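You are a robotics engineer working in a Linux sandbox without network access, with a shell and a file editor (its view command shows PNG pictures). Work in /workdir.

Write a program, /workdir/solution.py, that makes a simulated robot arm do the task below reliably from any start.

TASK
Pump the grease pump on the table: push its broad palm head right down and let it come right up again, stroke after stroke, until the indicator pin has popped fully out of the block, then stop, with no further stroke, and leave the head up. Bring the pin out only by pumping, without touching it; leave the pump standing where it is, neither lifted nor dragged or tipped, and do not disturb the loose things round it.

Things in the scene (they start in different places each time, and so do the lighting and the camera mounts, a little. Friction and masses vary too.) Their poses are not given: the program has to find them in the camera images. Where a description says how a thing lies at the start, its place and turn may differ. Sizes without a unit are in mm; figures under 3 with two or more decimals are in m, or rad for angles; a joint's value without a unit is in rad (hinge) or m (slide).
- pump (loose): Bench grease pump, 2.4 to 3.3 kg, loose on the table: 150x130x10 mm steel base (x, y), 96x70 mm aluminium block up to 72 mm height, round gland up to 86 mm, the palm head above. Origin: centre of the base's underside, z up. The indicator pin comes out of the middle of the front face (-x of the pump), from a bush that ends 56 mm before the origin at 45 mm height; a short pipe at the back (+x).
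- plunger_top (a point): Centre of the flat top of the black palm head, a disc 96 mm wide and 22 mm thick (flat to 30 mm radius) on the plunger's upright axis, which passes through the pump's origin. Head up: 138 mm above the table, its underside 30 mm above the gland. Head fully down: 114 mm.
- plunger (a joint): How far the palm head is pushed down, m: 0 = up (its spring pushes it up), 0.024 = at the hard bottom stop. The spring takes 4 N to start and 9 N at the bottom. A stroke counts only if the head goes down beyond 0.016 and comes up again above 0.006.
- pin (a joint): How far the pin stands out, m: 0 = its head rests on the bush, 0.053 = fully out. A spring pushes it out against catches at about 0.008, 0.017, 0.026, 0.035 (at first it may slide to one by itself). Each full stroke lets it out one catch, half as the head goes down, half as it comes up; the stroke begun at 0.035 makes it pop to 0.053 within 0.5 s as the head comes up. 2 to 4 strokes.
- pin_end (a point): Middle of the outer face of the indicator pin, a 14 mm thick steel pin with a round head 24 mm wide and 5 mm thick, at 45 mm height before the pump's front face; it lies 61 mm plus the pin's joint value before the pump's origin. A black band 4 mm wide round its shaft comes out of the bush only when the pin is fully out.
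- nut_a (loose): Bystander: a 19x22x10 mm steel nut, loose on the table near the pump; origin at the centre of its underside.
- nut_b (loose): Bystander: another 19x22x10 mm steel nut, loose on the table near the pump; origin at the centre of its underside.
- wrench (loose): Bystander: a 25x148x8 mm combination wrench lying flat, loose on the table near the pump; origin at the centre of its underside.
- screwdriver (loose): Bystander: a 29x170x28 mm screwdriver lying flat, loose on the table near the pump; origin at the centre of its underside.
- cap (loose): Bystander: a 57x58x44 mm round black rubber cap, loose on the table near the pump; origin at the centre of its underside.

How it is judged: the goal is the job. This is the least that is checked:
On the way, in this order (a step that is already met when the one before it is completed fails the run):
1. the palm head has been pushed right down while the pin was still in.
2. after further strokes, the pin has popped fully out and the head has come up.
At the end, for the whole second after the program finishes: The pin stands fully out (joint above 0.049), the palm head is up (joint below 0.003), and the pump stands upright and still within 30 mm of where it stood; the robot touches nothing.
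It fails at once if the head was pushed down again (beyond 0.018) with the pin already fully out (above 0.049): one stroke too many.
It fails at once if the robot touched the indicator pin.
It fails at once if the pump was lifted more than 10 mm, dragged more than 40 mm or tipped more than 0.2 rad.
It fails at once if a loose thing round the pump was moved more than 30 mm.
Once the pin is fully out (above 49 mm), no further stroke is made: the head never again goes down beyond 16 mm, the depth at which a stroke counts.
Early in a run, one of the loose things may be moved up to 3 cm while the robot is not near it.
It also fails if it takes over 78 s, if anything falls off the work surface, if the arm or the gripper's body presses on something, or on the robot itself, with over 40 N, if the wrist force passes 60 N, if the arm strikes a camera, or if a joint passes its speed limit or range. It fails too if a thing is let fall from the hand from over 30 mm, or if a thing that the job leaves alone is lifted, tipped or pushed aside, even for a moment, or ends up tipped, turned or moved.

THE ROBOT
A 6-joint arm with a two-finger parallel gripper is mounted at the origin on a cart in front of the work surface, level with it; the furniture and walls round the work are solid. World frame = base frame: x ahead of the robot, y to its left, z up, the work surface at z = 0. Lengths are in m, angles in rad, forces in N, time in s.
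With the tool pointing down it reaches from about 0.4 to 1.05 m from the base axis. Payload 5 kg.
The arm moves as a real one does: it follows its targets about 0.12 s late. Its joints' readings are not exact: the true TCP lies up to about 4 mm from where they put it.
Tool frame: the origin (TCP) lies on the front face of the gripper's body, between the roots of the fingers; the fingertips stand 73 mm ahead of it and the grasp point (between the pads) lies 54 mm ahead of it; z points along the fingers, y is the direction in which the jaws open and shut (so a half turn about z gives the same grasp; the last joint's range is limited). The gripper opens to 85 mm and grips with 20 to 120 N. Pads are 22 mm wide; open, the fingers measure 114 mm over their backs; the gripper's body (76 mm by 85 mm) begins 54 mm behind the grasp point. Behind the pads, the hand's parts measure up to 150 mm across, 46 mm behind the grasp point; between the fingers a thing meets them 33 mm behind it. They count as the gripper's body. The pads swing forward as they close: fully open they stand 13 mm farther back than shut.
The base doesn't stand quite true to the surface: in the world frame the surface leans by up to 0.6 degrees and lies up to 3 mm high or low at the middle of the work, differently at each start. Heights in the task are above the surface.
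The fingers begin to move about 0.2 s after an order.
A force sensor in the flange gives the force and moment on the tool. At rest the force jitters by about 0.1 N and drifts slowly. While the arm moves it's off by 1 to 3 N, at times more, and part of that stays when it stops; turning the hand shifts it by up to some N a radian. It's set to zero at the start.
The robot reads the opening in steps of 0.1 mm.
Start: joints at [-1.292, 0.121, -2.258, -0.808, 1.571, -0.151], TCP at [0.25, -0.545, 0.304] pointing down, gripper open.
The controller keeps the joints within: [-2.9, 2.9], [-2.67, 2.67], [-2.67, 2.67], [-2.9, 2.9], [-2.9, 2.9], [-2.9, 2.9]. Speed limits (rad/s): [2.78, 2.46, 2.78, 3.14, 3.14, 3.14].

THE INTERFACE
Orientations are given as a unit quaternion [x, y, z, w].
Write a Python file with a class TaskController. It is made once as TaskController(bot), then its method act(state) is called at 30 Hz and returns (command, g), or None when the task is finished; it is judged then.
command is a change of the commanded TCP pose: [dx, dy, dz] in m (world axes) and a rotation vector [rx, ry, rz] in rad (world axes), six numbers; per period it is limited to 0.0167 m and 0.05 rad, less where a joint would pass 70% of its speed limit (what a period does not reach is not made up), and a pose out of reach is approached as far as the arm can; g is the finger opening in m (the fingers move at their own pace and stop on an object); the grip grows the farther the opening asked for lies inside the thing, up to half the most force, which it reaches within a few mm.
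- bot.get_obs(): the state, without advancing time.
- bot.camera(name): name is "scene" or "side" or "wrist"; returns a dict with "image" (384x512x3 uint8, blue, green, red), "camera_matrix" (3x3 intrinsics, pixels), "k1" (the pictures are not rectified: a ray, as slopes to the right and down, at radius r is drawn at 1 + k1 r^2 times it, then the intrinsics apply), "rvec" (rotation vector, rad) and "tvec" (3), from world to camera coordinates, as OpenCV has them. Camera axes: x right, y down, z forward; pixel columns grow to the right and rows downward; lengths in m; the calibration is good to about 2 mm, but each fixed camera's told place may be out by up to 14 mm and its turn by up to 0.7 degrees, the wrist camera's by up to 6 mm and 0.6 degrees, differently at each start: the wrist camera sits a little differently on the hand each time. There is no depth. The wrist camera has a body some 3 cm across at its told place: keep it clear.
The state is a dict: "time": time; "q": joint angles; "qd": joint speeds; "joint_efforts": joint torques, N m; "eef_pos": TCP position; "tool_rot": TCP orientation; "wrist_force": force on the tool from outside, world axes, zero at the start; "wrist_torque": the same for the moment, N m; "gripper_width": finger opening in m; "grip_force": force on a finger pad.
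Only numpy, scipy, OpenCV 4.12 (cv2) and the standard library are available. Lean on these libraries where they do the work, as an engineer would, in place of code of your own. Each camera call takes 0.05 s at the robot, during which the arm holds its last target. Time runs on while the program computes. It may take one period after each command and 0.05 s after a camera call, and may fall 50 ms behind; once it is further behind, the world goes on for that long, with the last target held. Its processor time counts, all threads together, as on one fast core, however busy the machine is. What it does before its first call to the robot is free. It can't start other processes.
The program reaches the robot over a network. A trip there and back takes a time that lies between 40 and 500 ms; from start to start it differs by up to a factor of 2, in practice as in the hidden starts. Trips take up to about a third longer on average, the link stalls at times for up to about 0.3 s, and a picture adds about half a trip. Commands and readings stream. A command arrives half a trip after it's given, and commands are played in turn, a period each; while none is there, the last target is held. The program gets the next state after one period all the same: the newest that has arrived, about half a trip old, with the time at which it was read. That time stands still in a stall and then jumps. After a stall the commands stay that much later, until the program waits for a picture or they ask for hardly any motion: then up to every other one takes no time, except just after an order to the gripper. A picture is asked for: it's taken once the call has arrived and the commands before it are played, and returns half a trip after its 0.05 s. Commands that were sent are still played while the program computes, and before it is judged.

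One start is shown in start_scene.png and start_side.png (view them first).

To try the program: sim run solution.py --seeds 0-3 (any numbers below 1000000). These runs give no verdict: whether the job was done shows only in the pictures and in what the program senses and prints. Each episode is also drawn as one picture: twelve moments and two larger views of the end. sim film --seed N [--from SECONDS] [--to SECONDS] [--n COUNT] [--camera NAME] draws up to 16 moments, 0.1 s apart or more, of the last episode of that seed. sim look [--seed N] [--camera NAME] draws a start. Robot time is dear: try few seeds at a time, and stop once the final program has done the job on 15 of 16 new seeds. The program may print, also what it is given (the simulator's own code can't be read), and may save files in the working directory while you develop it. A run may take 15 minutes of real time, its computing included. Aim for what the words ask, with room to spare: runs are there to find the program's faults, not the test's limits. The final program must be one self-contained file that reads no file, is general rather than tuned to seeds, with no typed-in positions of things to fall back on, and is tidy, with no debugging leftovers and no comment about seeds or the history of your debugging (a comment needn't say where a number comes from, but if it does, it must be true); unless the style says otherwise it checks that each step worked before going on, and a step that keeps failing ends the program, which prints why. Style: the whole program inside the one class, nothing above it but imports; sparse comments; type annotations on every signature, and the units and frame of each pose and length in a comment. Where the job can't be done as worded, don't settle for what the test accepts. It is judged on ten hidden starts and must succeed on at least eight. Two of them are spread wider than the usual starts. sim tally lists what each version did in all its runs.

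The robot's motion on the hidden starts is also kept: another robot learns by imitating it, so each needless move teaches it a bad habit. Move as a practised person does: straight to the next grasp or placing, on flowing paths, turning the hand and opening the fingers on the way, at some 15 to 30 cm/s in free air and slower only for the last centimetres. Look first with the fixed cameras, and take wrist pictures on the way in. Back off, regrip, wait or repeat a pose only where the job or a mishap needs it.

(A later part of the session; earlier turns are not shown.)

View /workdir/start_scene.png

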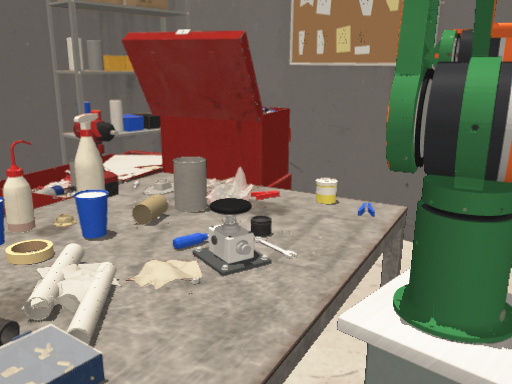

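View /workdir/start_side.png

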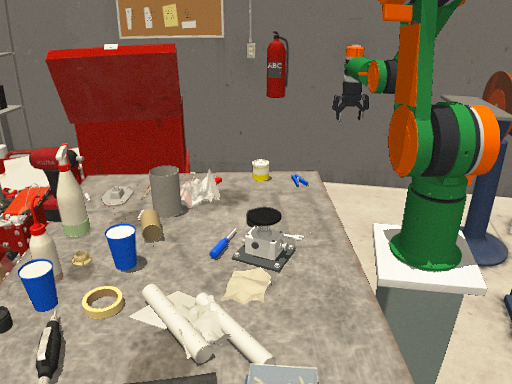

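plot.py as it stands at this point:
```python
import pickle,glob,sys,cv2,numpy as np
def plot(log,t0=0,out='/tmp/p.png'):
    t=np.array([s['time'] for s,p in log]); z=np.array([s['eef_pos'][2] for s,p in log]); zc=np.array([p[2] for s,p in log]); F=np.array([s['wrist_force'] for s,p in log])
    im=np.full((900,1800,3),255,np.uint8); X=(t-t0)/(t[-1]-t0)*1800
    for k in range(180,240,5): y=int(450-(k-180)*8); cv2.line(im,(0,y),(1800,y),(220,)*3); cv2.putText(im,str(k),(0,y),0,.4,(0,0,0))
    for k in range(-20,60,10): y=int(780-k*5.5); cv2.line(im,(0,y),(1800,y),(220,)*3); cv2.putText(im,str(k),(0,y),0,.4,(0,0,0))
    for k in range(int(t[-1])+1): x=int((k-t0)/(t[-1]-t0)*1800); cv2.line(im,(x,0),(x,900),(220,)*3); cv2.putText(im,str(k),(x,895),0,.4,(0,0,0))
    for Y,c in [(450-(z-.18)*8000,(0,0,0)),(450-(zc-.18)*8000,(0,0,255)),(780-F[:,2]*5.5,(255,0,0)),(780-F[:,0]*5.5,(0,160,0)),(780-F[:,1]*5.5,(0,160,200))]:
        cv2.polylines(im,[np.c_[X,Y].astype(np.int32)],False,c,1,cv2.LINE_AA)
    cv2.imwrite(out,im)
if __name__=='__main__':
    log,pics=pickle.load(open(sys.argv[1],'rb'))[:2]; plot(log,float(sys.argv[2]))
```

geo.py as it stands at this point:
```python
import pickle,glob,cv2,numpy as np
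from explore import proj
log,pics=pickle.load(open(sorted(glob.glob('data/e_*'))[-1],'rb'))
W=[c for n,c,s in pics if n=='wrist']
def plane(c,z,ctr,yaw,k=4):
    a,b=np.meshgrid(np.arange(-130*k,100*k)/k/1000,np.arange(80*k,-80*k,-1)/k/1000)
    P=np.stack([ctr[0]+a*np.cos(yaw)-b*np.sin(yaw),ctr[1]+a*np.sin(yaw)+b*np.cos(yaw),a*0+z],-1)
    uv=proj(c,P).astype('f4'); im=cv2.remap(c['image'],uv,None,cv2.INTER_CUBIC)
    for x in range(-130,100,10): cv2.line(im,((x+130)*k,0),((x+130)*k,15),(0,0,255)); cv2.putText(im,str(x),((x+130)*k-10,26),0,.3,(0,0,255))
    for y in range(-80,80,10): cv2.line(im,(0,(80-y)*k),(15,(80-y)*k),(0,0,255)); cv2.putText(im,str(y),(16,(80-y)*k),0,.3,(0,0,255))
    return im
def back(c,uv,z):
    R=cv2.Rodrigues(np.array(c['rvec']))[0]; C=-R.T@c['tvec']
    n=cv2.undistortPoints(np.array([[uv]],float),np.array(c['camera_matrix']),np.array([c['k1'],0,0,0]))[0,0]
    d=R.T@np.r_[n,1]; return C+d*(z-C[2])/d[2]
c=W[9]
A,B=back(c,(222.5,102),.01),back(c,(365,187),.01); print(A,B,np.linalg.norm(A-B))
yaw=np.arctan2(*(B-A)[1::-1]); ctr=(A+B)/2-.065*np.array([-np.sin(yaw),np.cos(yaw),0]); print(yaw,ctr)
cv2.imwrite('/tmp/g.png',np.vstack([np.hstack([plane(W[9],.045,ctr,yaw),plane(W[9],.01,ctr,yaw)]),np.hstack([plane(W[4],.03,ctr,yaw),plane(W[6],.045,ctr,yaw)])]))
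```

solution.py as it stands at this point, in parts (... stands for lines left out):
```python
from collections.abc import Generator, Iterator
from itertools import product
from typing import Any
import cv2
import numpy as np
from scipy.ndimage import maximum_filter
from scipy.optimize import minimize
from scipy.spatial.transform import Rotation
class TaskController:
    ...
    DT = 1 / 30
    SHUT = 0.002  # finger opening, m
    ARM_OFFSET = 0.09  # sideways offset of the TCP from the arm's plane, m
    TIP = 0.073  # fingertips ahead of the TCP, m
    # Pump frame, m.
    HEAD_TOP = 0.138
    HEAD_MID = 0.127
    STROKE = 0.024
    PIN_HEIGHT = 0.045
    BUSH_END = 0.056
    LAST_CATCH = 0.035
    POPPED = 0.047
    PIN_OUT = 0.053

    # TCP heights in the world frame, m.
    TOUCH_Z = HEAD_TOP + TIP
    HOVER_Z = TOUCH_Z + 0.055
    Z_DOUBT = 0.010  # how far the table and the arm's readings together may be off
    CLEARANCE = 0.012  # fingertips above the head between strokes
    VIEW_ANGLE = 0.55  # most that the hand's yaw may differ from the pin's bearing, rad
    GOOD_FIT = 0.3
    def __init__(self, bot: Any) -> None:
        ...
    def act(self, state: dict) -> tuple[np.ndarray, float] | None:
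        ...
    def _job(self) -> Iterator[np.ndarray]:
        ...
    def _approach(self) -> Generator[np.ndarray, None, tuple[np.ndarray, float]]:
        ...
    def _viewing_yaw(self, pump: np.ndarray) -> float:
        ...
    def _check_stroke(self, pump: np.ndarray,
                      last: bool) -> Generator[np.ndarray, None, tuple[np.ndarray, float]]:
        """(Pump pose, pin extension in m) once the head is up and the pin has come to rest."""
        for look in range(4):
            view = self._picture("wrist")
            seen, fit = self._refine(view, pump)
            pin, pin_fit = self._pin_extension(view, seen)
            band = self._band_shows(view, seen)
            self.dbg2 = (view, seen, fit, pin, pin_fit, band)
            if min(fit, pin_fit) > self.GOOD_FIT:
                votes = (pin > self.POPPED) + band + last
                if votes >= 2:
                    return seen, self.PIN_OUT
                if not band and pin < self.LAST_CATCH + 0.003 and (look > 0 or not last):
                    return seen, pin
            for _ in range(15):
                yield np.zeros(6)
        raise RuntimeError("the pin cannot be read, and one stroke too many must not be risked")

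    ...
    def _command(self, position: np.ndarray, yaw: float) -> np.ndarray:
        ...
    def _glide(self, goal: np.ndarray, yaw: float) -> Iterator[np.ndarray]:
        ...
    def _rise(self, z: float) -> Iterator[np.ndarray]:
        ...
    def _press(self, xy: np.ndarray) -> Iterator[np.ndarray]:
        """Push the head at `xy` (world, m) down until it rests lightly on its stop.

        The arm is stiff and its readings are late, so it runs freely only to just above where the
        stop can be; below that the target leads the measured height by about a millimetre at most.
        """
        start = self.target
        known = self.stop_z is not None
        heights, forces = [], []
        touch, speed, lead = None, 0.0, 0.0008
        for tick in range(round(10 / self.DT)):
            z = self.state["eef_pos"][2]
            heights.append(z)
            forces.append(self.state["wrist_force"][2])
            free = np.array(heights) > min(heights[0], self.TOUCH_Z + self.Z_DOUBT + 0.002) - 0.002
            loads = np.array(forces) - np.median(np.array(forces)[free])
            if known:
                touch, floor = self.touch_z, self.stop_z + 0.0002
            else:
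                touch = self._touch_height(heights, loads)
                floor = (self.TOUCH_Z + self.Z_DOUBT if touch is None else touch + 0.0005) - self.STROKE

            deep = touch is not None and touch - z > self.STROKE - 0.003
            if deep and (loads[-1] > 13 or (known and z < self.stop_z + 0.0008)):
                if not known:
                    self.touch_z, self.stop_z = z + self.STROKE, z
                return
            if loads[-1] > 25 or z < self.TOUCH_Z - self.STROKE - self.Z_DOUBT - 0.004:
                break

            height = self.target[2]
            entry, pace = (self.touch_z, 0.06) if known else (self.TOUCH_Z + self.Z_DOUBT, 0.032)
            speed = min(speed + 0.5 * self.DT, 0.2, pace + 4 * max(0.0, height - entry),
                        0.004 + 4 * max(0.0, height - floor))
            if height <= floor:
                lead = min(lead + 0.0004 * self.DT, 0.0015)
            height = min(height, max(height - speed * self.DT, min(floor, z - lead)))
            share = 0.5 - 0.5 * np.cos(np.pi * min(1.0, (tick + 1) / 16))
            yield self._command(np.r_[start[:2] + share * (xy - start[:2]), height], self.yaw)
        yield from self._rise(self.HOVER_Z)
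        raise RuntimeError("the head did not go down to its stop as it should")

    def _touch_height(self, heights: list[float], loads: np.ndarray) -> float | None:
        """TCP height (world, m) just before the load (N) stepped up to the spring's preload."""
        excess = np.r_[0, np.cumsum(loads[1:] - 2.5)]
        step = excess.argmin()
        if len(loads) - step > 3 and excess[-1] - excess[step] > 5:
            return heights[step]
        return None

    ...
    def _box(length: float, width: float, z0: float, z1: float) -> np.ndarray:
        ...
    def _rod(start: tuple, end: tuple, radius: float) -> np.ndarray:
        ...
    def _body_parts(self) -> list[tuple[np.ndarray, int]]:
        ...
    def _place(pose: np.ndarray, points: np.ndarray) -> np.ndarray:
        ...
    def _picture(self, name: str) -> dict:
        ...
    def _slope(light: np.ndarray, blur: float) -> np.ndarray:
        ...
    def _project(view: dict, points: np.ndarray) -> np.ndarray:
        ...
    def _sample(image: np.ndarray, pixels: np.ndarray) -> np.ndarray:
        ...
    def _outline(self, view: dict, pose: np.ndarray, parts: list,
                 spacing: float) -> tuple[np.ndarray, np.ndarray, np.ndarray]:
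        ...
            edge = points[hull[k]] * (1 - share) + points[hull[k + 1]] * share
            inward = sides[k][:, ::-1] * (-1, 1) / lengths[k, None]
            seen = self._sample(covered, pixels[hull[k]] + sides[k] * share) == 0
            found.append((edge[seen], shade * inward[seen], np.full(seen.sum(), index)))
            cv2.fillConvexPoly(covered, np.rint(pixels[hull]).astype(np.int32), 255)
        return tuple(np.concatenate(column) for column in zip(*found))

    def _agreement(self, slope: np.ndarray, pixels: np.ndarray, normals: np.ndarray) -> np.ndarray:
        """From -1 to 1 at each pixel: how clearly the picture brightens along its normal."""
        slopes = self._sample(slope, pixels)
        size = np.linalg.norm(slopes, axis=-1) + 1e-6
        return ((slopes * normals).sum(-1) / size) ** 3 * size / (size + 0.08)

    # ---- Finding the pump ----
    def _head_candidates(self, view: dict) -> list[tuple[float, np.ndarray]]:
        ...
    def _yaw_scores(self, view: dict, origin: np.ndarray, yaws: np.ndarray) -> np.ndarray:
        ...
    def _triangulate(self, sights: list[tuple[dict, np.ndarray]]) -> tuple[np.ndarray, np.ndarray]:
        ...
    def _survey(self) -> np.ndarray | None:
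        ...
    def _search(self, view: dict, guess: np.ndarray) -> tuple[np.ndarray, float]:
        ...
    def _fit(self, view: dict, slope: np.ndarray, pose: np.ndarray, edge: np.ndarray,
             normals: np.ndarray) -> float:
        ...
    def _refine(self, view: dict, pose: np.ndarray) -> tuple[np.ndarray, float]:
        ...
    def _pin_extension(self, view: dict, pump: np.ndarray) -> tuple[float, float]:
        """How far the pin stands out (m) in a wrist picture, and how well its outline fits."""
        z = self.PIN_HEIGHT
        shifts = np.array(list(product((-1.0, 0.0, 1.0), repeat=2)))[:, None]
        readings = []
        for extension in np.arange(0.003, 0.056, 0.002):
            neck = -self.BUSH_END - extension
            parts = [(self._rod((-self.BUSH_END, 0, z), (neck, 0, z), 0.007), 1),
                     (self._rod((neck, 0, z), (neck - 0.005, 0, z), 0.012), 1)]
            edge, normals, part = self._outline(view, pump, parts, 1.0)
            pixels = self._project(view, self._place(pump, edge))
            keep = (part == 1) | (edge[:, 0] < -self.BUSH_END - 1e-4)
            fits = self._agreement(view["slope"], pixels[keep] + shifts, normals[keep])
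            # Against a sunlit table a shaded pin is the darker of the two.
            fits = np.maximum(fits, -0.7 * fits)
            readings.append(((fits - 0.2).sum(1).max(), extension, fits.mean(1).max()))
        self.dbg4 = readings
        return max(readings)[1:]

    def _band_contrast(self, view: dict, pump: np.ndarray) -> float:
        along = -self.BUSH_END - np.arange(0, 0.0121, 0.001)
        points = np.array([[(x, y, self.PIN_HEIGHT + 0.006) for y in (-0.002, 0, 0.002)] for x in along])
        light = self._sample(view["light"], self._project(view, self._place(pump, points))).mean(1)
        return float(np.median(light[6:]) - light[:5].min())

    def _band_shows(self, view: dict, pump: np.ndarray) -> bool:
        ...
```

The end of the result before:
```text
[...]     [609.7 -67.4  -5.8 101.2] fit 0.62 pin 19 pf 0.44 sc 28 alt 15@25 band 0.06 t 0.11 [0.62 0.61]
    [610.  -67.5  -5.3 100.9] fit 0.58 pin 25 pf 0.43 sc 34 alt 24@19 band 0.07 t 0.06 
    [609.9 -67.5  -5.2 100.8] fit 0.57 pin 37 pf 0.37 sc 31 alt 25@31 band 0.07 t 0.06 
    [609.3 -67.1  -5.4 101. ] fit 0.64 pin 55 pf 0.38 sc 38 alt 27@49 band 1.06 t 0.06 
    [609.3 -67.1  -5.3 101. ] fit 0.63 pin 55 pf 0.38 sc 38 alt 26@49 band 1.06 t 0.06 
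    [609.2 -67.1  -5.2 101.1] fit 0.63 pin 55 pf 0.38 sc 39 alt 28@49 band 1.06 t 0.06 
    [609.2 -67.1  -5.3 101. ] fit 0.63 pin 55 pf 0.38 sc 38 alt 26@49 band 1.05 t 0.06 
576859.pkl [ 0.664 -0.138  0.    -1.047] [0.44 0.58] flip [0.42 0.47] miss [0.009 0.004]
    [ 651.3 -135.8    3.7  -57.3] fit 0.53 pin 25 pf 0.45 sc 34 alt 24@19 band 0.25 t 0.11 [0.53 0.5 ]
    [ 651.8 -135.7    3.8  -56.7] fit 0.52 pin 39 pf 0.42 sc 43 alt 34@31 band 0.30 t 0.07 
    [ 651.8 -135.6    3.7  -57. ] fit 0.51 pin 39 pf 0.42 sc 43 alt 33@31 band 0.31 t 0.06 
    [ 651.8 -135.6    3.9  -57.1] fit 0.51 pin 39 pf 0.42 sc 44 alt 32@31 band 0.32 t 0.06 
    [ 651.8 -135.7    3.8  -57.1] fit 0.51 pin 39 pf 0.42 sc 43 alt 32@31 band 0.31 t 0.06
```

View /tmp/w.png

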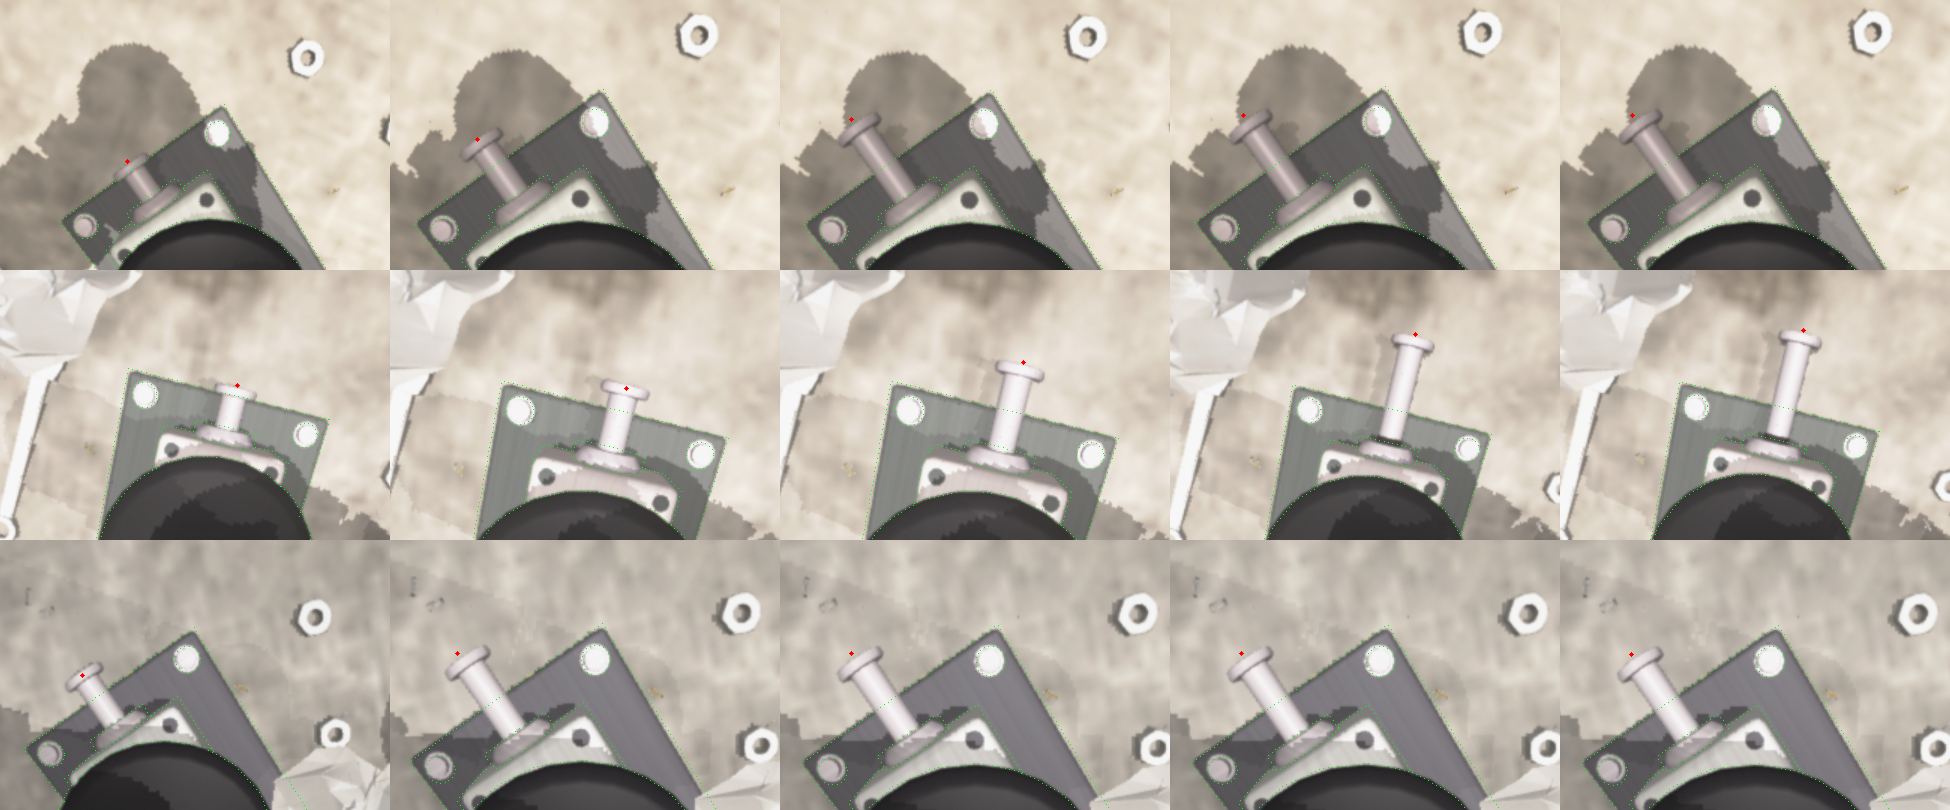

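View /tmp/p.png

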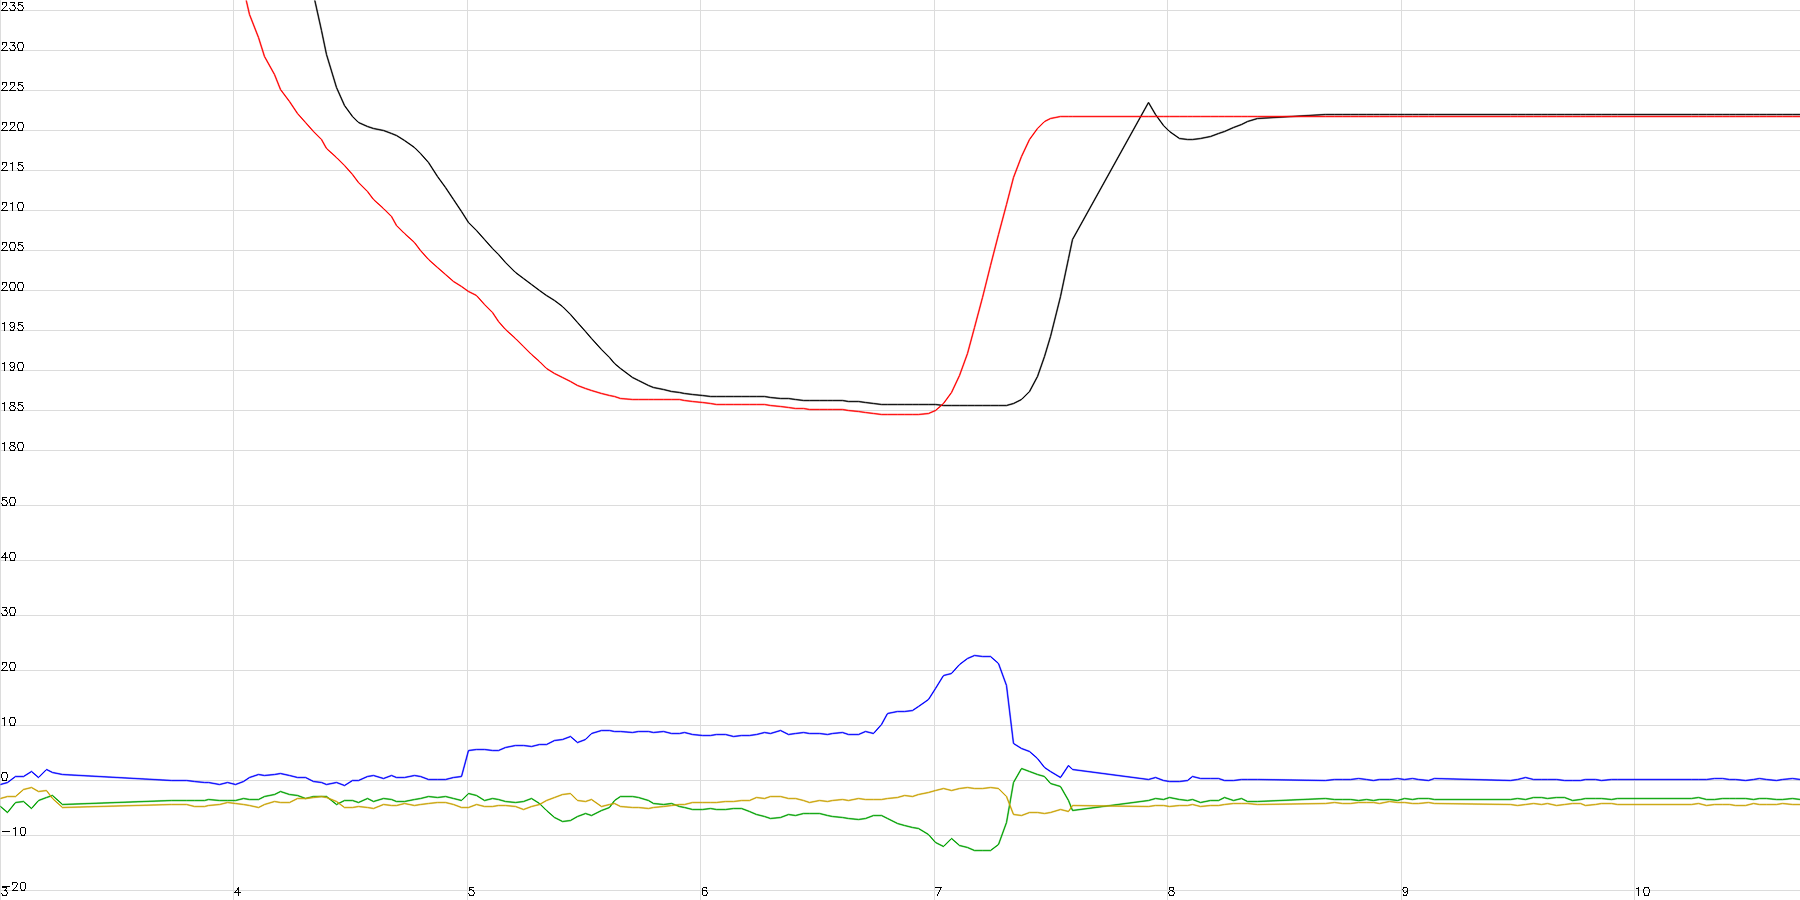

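```bash
cd /workdir; cat > cache.py <<'E'
import pickle,glob,cv2,numpy as np,os
from solution import TaskController
class B:
    def camera(s,n): return s.cur if n=='wrist' else s.fix[n]
b=B(); c=TaskController(b)
def runs():
    for f in sorted(glob.glob('data/r_*')):
        log,pics=pickle.load(open(f,'rb')); b.fix={n:p for n,p,s in pics if n!='wrist'}
        cf=f.replace('r_','c_'); W=[p for n,p,s in pics if n=='wrist']; V=[]
        for p in W: b.cur=p; V.append(c._picture('wrist'))
        if not os.path.exists(cf):
            g=c._survey(); G=[]
            for k,v in enumerate(V): g,_=c._search(v,g) if k==0 else c._refine(v,g); G.append(g)
            pickle.dump(G,open(cf,'wb'))
        yield f[-10:-4],list(zip(V,pickle.load(open(cf,'rb'))))
def strip(v,g,k=5):
    a,bb=np.meshgrid(np.arange(-122*k,-44*k)/k/1000,np.arange(20*k,-20*k,-1)/k/1000)
    uv=c._project(v,c._place(g,np.stack([a,bb,a*0+.045],-1))).astype('f4'); im=cv2.remap(v['image'],uv,None,cv2.INTER_CUBIC)
    for e in (8,17,26,35,53): x=(122-61-e)*k; cv2.line(im,(x,0),(x,25),(0,0,255))
    return im
if __name__=='__main__':
    rows=[]
    for n,r in runs():
        t=[strip(*x) for x in r[:5]]; rows.append(np.hstack((t+[t[0]*0]*5)[:5]))
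    cv2.imwrite('/tmp/s.png',np.vstack(rows))
E
python3 cache.py; python3 plot.py data/r_*411161.pkl 3
```

View /tmp/s.png

View /tmp/p.png

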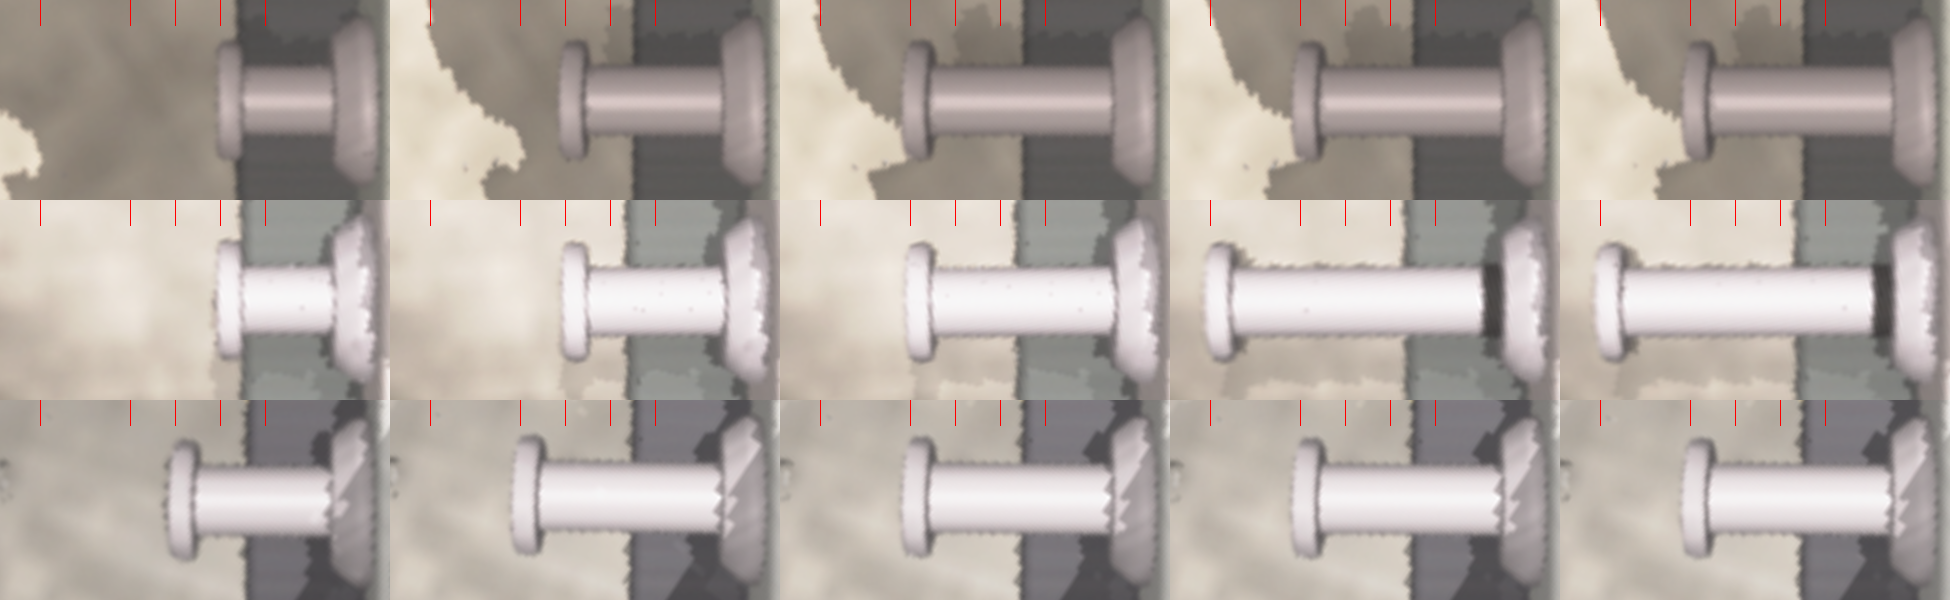

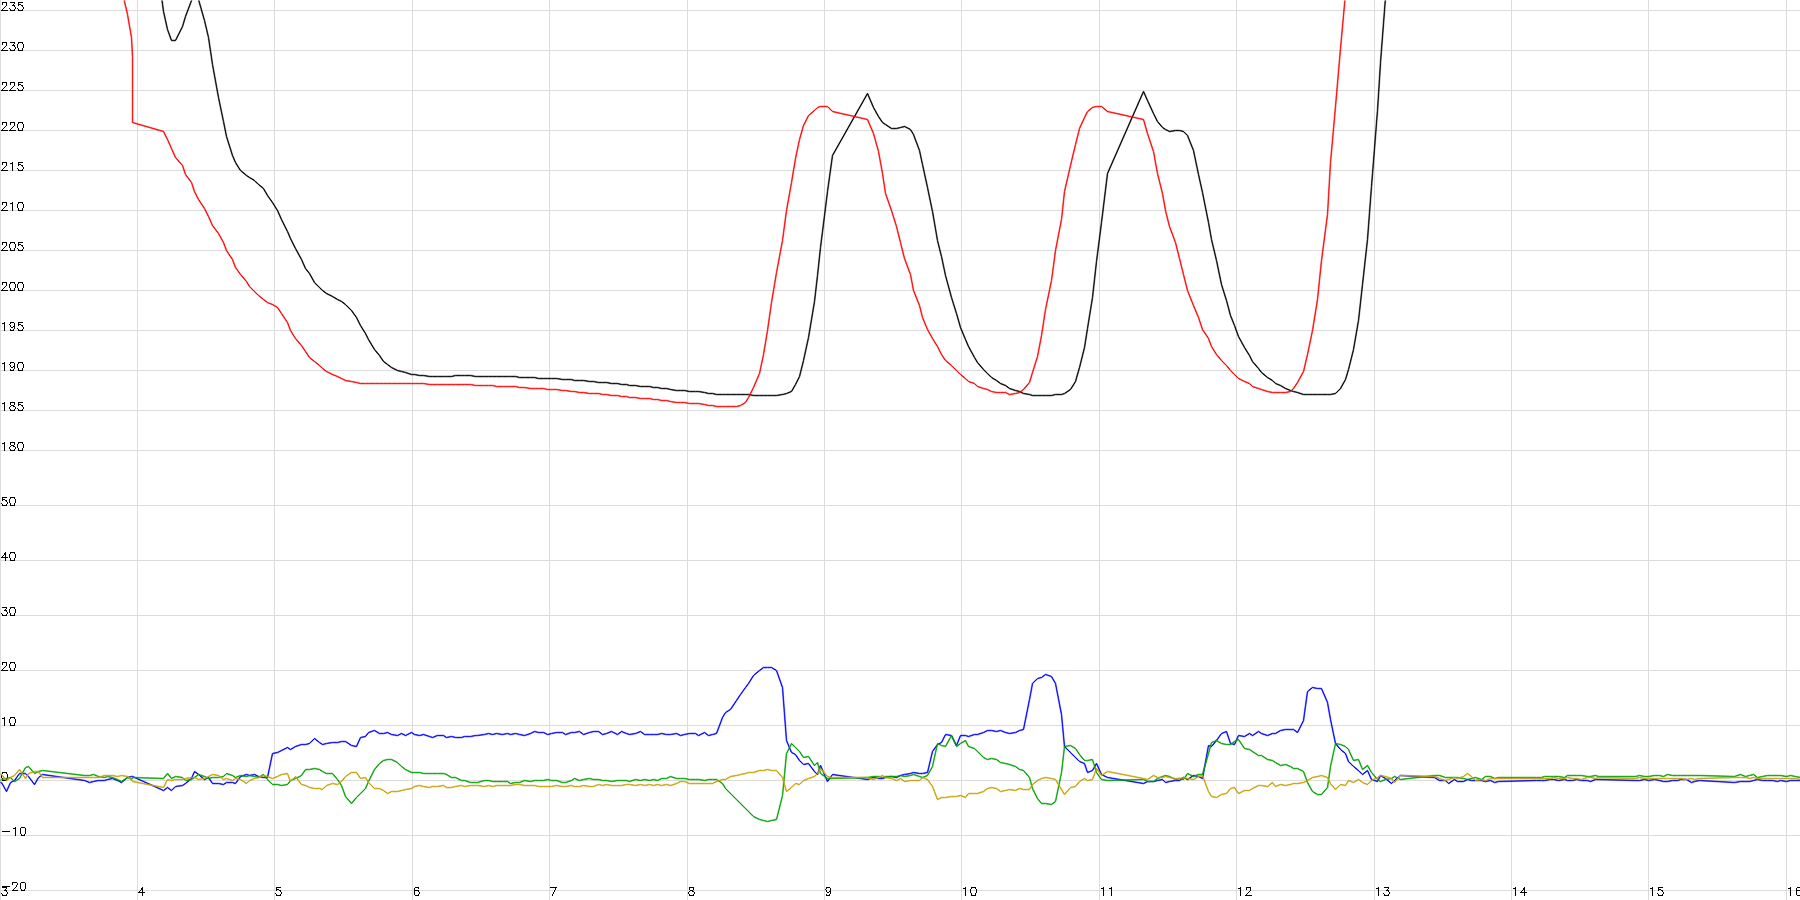

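```bash
cd /workdir; cat > var.py <<'E'
from cache import *
from itertools import product
R=list(runs())
def read(view,pump,shr,neg,soft,blur,bias):
    z=.045; shifts=np.array(list(product((-1.,0,1.),repeat=2)))[:,None]; out=[]; sl=c._slope(view['light'],blur)
    for e in np.arange(.003,.0561,.001):
        neck=-.056-e
        parts=[(c._rod((-.056,0,z),(neck,0,z),.007-shr),1),(c._rod((neck-shr,0,z),(neck-.005+shr,0,z),.012-shr),1)]
        edge,n,part=c._outline(view,pump,parts,1.); px=c._project(view,c._place(pump,edge))
        keep=(part==1)|((edge[:,0]<-.0561)&(edge[:,0]>neck+.0001))
        s=c._sample(sl,px[keep]+shifts); m=np.linalg.norm(s,axis=-1)+1e-6; f=((s*n[keep]).sum(-1)/m)**3*m/(m+soft)
        f=np.maximum(f,-neg*f) if neg>0 else np.maximum(f,neg)
        out.append(((f-bias).sum(1).max(),e*1e3))
    r=np.array(out); b=r[r[:,0].argmax()]; return b[1],b[0]-r[np.abs(r[:,1]-b[1])>5.5,0].max()
if __name__=='__main__':
  for p in product((0,.0005,.001),(-1,0,.4),(.04,),(.6,),(.2,)):
    print(p,' | '.join(' '.join('%2.0f/%2.0f'%read(v,g,*p) for v,g in r[:4]) for n,r in R))
E
python3 var.py
```

```text
(0, -1, 0.04, 0.6, 0.2) 18/11 21/ 1 39/ 8 39/ 8 | 25/ 9 21/26 20/ 8 19/10 | 20/ 8 39/ 4 39/ 3 38/ 2
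(0, 0, 0.04, 0.6, 0.2) 18/14 29/ 4 38/12 38/12 | 18/ 5 21/10 38/ 5 55/16 | 29/ 1 39/ 9 39/13 39/12
(0, 0.4, 0.04, 0.6, 0.2) 18/12 27/ 9 38/12 38/14 | 18/11 27/ 0 38/ 8 55/17 | 29/ 5 38/12 39/15 39/15
(0.0005, -1, 0.04, 0.6, 0.2) 18/21 28/ 4 39/ 8 38/ 9 | 17/ 9 21/ 3 20/ 2 55/14 | 21/ 3 38/10 39/ 8 38/11
(0.0005, 0, 0.04, 0.6, 0.2) 18/22 29/ 8 39/11 38/11 | 18/14 27/ 8 37/ 8 56/15 | 30/ 5 38/12 38/12 38/12
(0.0005, 0.4, 0.04, 0.6, 0.2) 18/20 27/11 39/11 38/11 | 17/16 26/17 36/14 53/16 | 28/12 38/14 38/15 38/14
(0.001, -1, 0.04, 0.6, 0.2) 19/26 27/25 37/ 6 38/ 6 | 18/17 26/30 37/17 54/24 | 27/ 7 37/ 9 38/ 9 39/ 8
(0.001, 0, 0.04, 0.6, 0.2) 19/26 27/26 37/13 37/12 | 18/18 26/27 37/20 54/23 | 27/13 37/15 38/16 37/15
(0.001, 0.4, 0.04, 0.6, 0.2) 19/26 27/26 37/11 37/11 | 18/18 26/26 37/21 53/23 | 27/16 36/19 36/17 37/18
```

```bash
cd /workdir; python3 - <<'E'
s=open('solution.py').read()
a=s.index("        readings = []"); b=s.index("    def _band_contrast")
s=s[:a]+'''        slope = self._slope(view["light"], 0.6)
        readings = []
        for extension in np.arange(0.003, 0.056, 0.001):
            # The steel darkens toward its rim on any background, so look 1 mm inside the outline.
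            neck = -self.BUSH_END - extension
            parts = [(self._rod((-self.BUSH_END, 0, z), (neck, 0, z), 0.006), 1),
                     (self._rod((neck - 0.001, 0, z), (neck - 0.004, 0, z), 0.011), 1)]
            edge, normals, part = self._outline(view, pump, parts, 1.0)
            keep = (part == 1) | (np.abs(edge[:, 0] - neck - extension / 2) < extension / 2 - 1e-4)
            pixels = self._project(view, self._place(pump, edge[keep]))
            fits = self._agreement(slope, pixels + shifts, normals[keep], 0.04)
            fits = np.maximum(fits, -0.3 * fits)
            readings.append(((fits - 0.2).sum(1).max(), extension, fits.mean(1).max()))
        self.dbg4 = readings
        return max(readings)[1:]

'''+s[b:]
s=s.replace('''normals: np.ndarray) -> np.ndarray:
        """From -1''','''normals: np.ndarray,
                   faint: float = 0.08) -> np.ndarray:
        """From -1''').replace("(size + 0.08)","(size + faint)")
s=s.replace("votes = (pin > self.POPPED) + band + last\n                if votes >= 2:","if sum([pin > self.POPPED, band, last]) >= 2:")
s=s.replace("if not band and pin < self.LAST_CATCH + 0.003 and (look > 0 or not last):","may_pop = look == 0 and (last or pin > self.LAST_CATCH + 0.005)\n                if not (band or pin > self.POPPED or may_pop):")
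s=s.replace("POPPED = 0.047","POPPED = 0.046")
s=s.replace("lead = None, 0.0, 0.0008","lead = None, 0.0, 0.0013").replace("0.0004 * self.DT, 0.0015","0.0004 * self.DT, 0.002")
s=s.replace("floor = (self.TOUCH_Z + self.Z_DOUBT if touch is None else touch + 0.0005) - self.STROKE",
"floor = (min(self.TOUCH_Z + self.Z_DOUBT, z + 0.006) if touch is None else touch) - self.STROKE")
s=s.replace("loads[-1] > 13","loads[-1] > 12").replace("0.004 + 4 * max(0.0, height - floor)","0.0035 + 4 * max(0.0, height - floor)")
s=s.replace("            return heights[step]\n","            return max(heights[step] - 0.001, heights[step + 1])\n").replace("just before the load","at which the load")
open('solution.py','w').write(s)
E
cat > tflip.py <<'E'
from cache import *
def rep(v,g):
    o=''
    for p in (g,g+[0,0,0,np.pi]):
        e,n,part=c._outline(v,p,c.body,1.5); a=c._agreement(v['slope'],c._project(v,c._place(p,e)),n)
        o+=' | '+' '.join('%s %4.0f/%3d'%(nm,a[np.isin(part,k)].sum(),np.isin(part,k).sum()) for nm,k in (('bush',[2]),('pipe',[3,4]),('plug',[5,8])))
        if np.cos(p[3]+np.pi-np.arctan2(*(v['eye']-p[:3])[1::-1]))>0:
            pin,pf=c._pin_extension(v,p); o+=' pin %.0f %.2f %.0f'%(pin*1e3,pf,max(c.dbg4)[0])
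    print(o)
log,pics=pickle.load(open(sorted(glob.glob('data/e_*'))[-1],'rb')); W=[p for n,p,s in pics if n=='wrist']; T=[]
for k in (0,1,4,9):
    b.cur=W[k]; v=c._picture('wrist'); g,f=c._search(v,np.array([.62,-.02,0,-.13])); print(g,c.dbg3); 
    if np.cos(g[3])<0: g[3]-=np.pi
    rep(v,g); e,nn,_=c._outline(v,g,c.body,2); uv=c._project(v,c._place(g,e)); im=cv2.resize(v['image'],None,fx=3,fy=3)
    for q in ((uv+.5)*3).astype(int): cv2.circle(im,tuple(map(int,q)),1,(0,255,0),-1)
    T.append(im[100:700,350:1200])
cv2.imwrite('/tmp/g.png',np.vstack([np.hstack(T[:2]),np.hstack(T[2:])]))
for n,r in runs(): rep(*r[0])
E
python3 tflip.py
```

View /tmp/g.png

```text
[ 0.62789741 -0.03233559  0.00088892 -0.12110392] [0.7392211967182002, 0.7005476227166373]
 | bush    0/  0 pipe   28/ 51 plug    0/  0 | bush   -4/ 43 pipe    0/  0 plug    0/  0 pin 16 0.42 20
[ 0.62792076 -0.03282248  0.00182919 -0.12127794] [0.6583468081678648, 0.6232438856503602]
 | bush    0/  0 pipe   34/ 64 plug    0/  1 | bush   -3/ 55 pipe    0/  0 plug    0/  0 pin 14 0.33 14
[ 0.62825716 -0.03672839  0.00244961 -0.11535149] [0.5883457479648315, 0.5522023861802371]
 | bush    0/  0 pipe   28/ 70 plug    6/ 17 | bush  -14/ 84 pipe    0/  0 plug    0/  0 pin 17 0.41 25
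[ 0.63455865 -0.03754483  0.00216585 -0.12086586] [0.5189765054646726, 0.43338922940330615]
 | bush   20/ 76 pipe    0/  0 plug   31/ 45 pin 54 0.60 85 | bush    0/  0 pipe  -11/ 62 plug   -5/ 46
 | bush   12/ 68 pipe    0/  0 plug    0/  0 pin 19 0.63 45 | bush    0/  0 pipe   15/ 55 plug    5/ 20
 | bush    8/ 69 pipe    0/  0 plug    0/  0 pin 18 0.63 45 | bush    0/  0 pipe   14/ 58 plug    2/  5
 | bush    6/ 71 pipe    0/  0 plug    0/  0 pin 27 0.62 54 | bush    0/  0 pipe    8/ 59 plug    1/ 23
```

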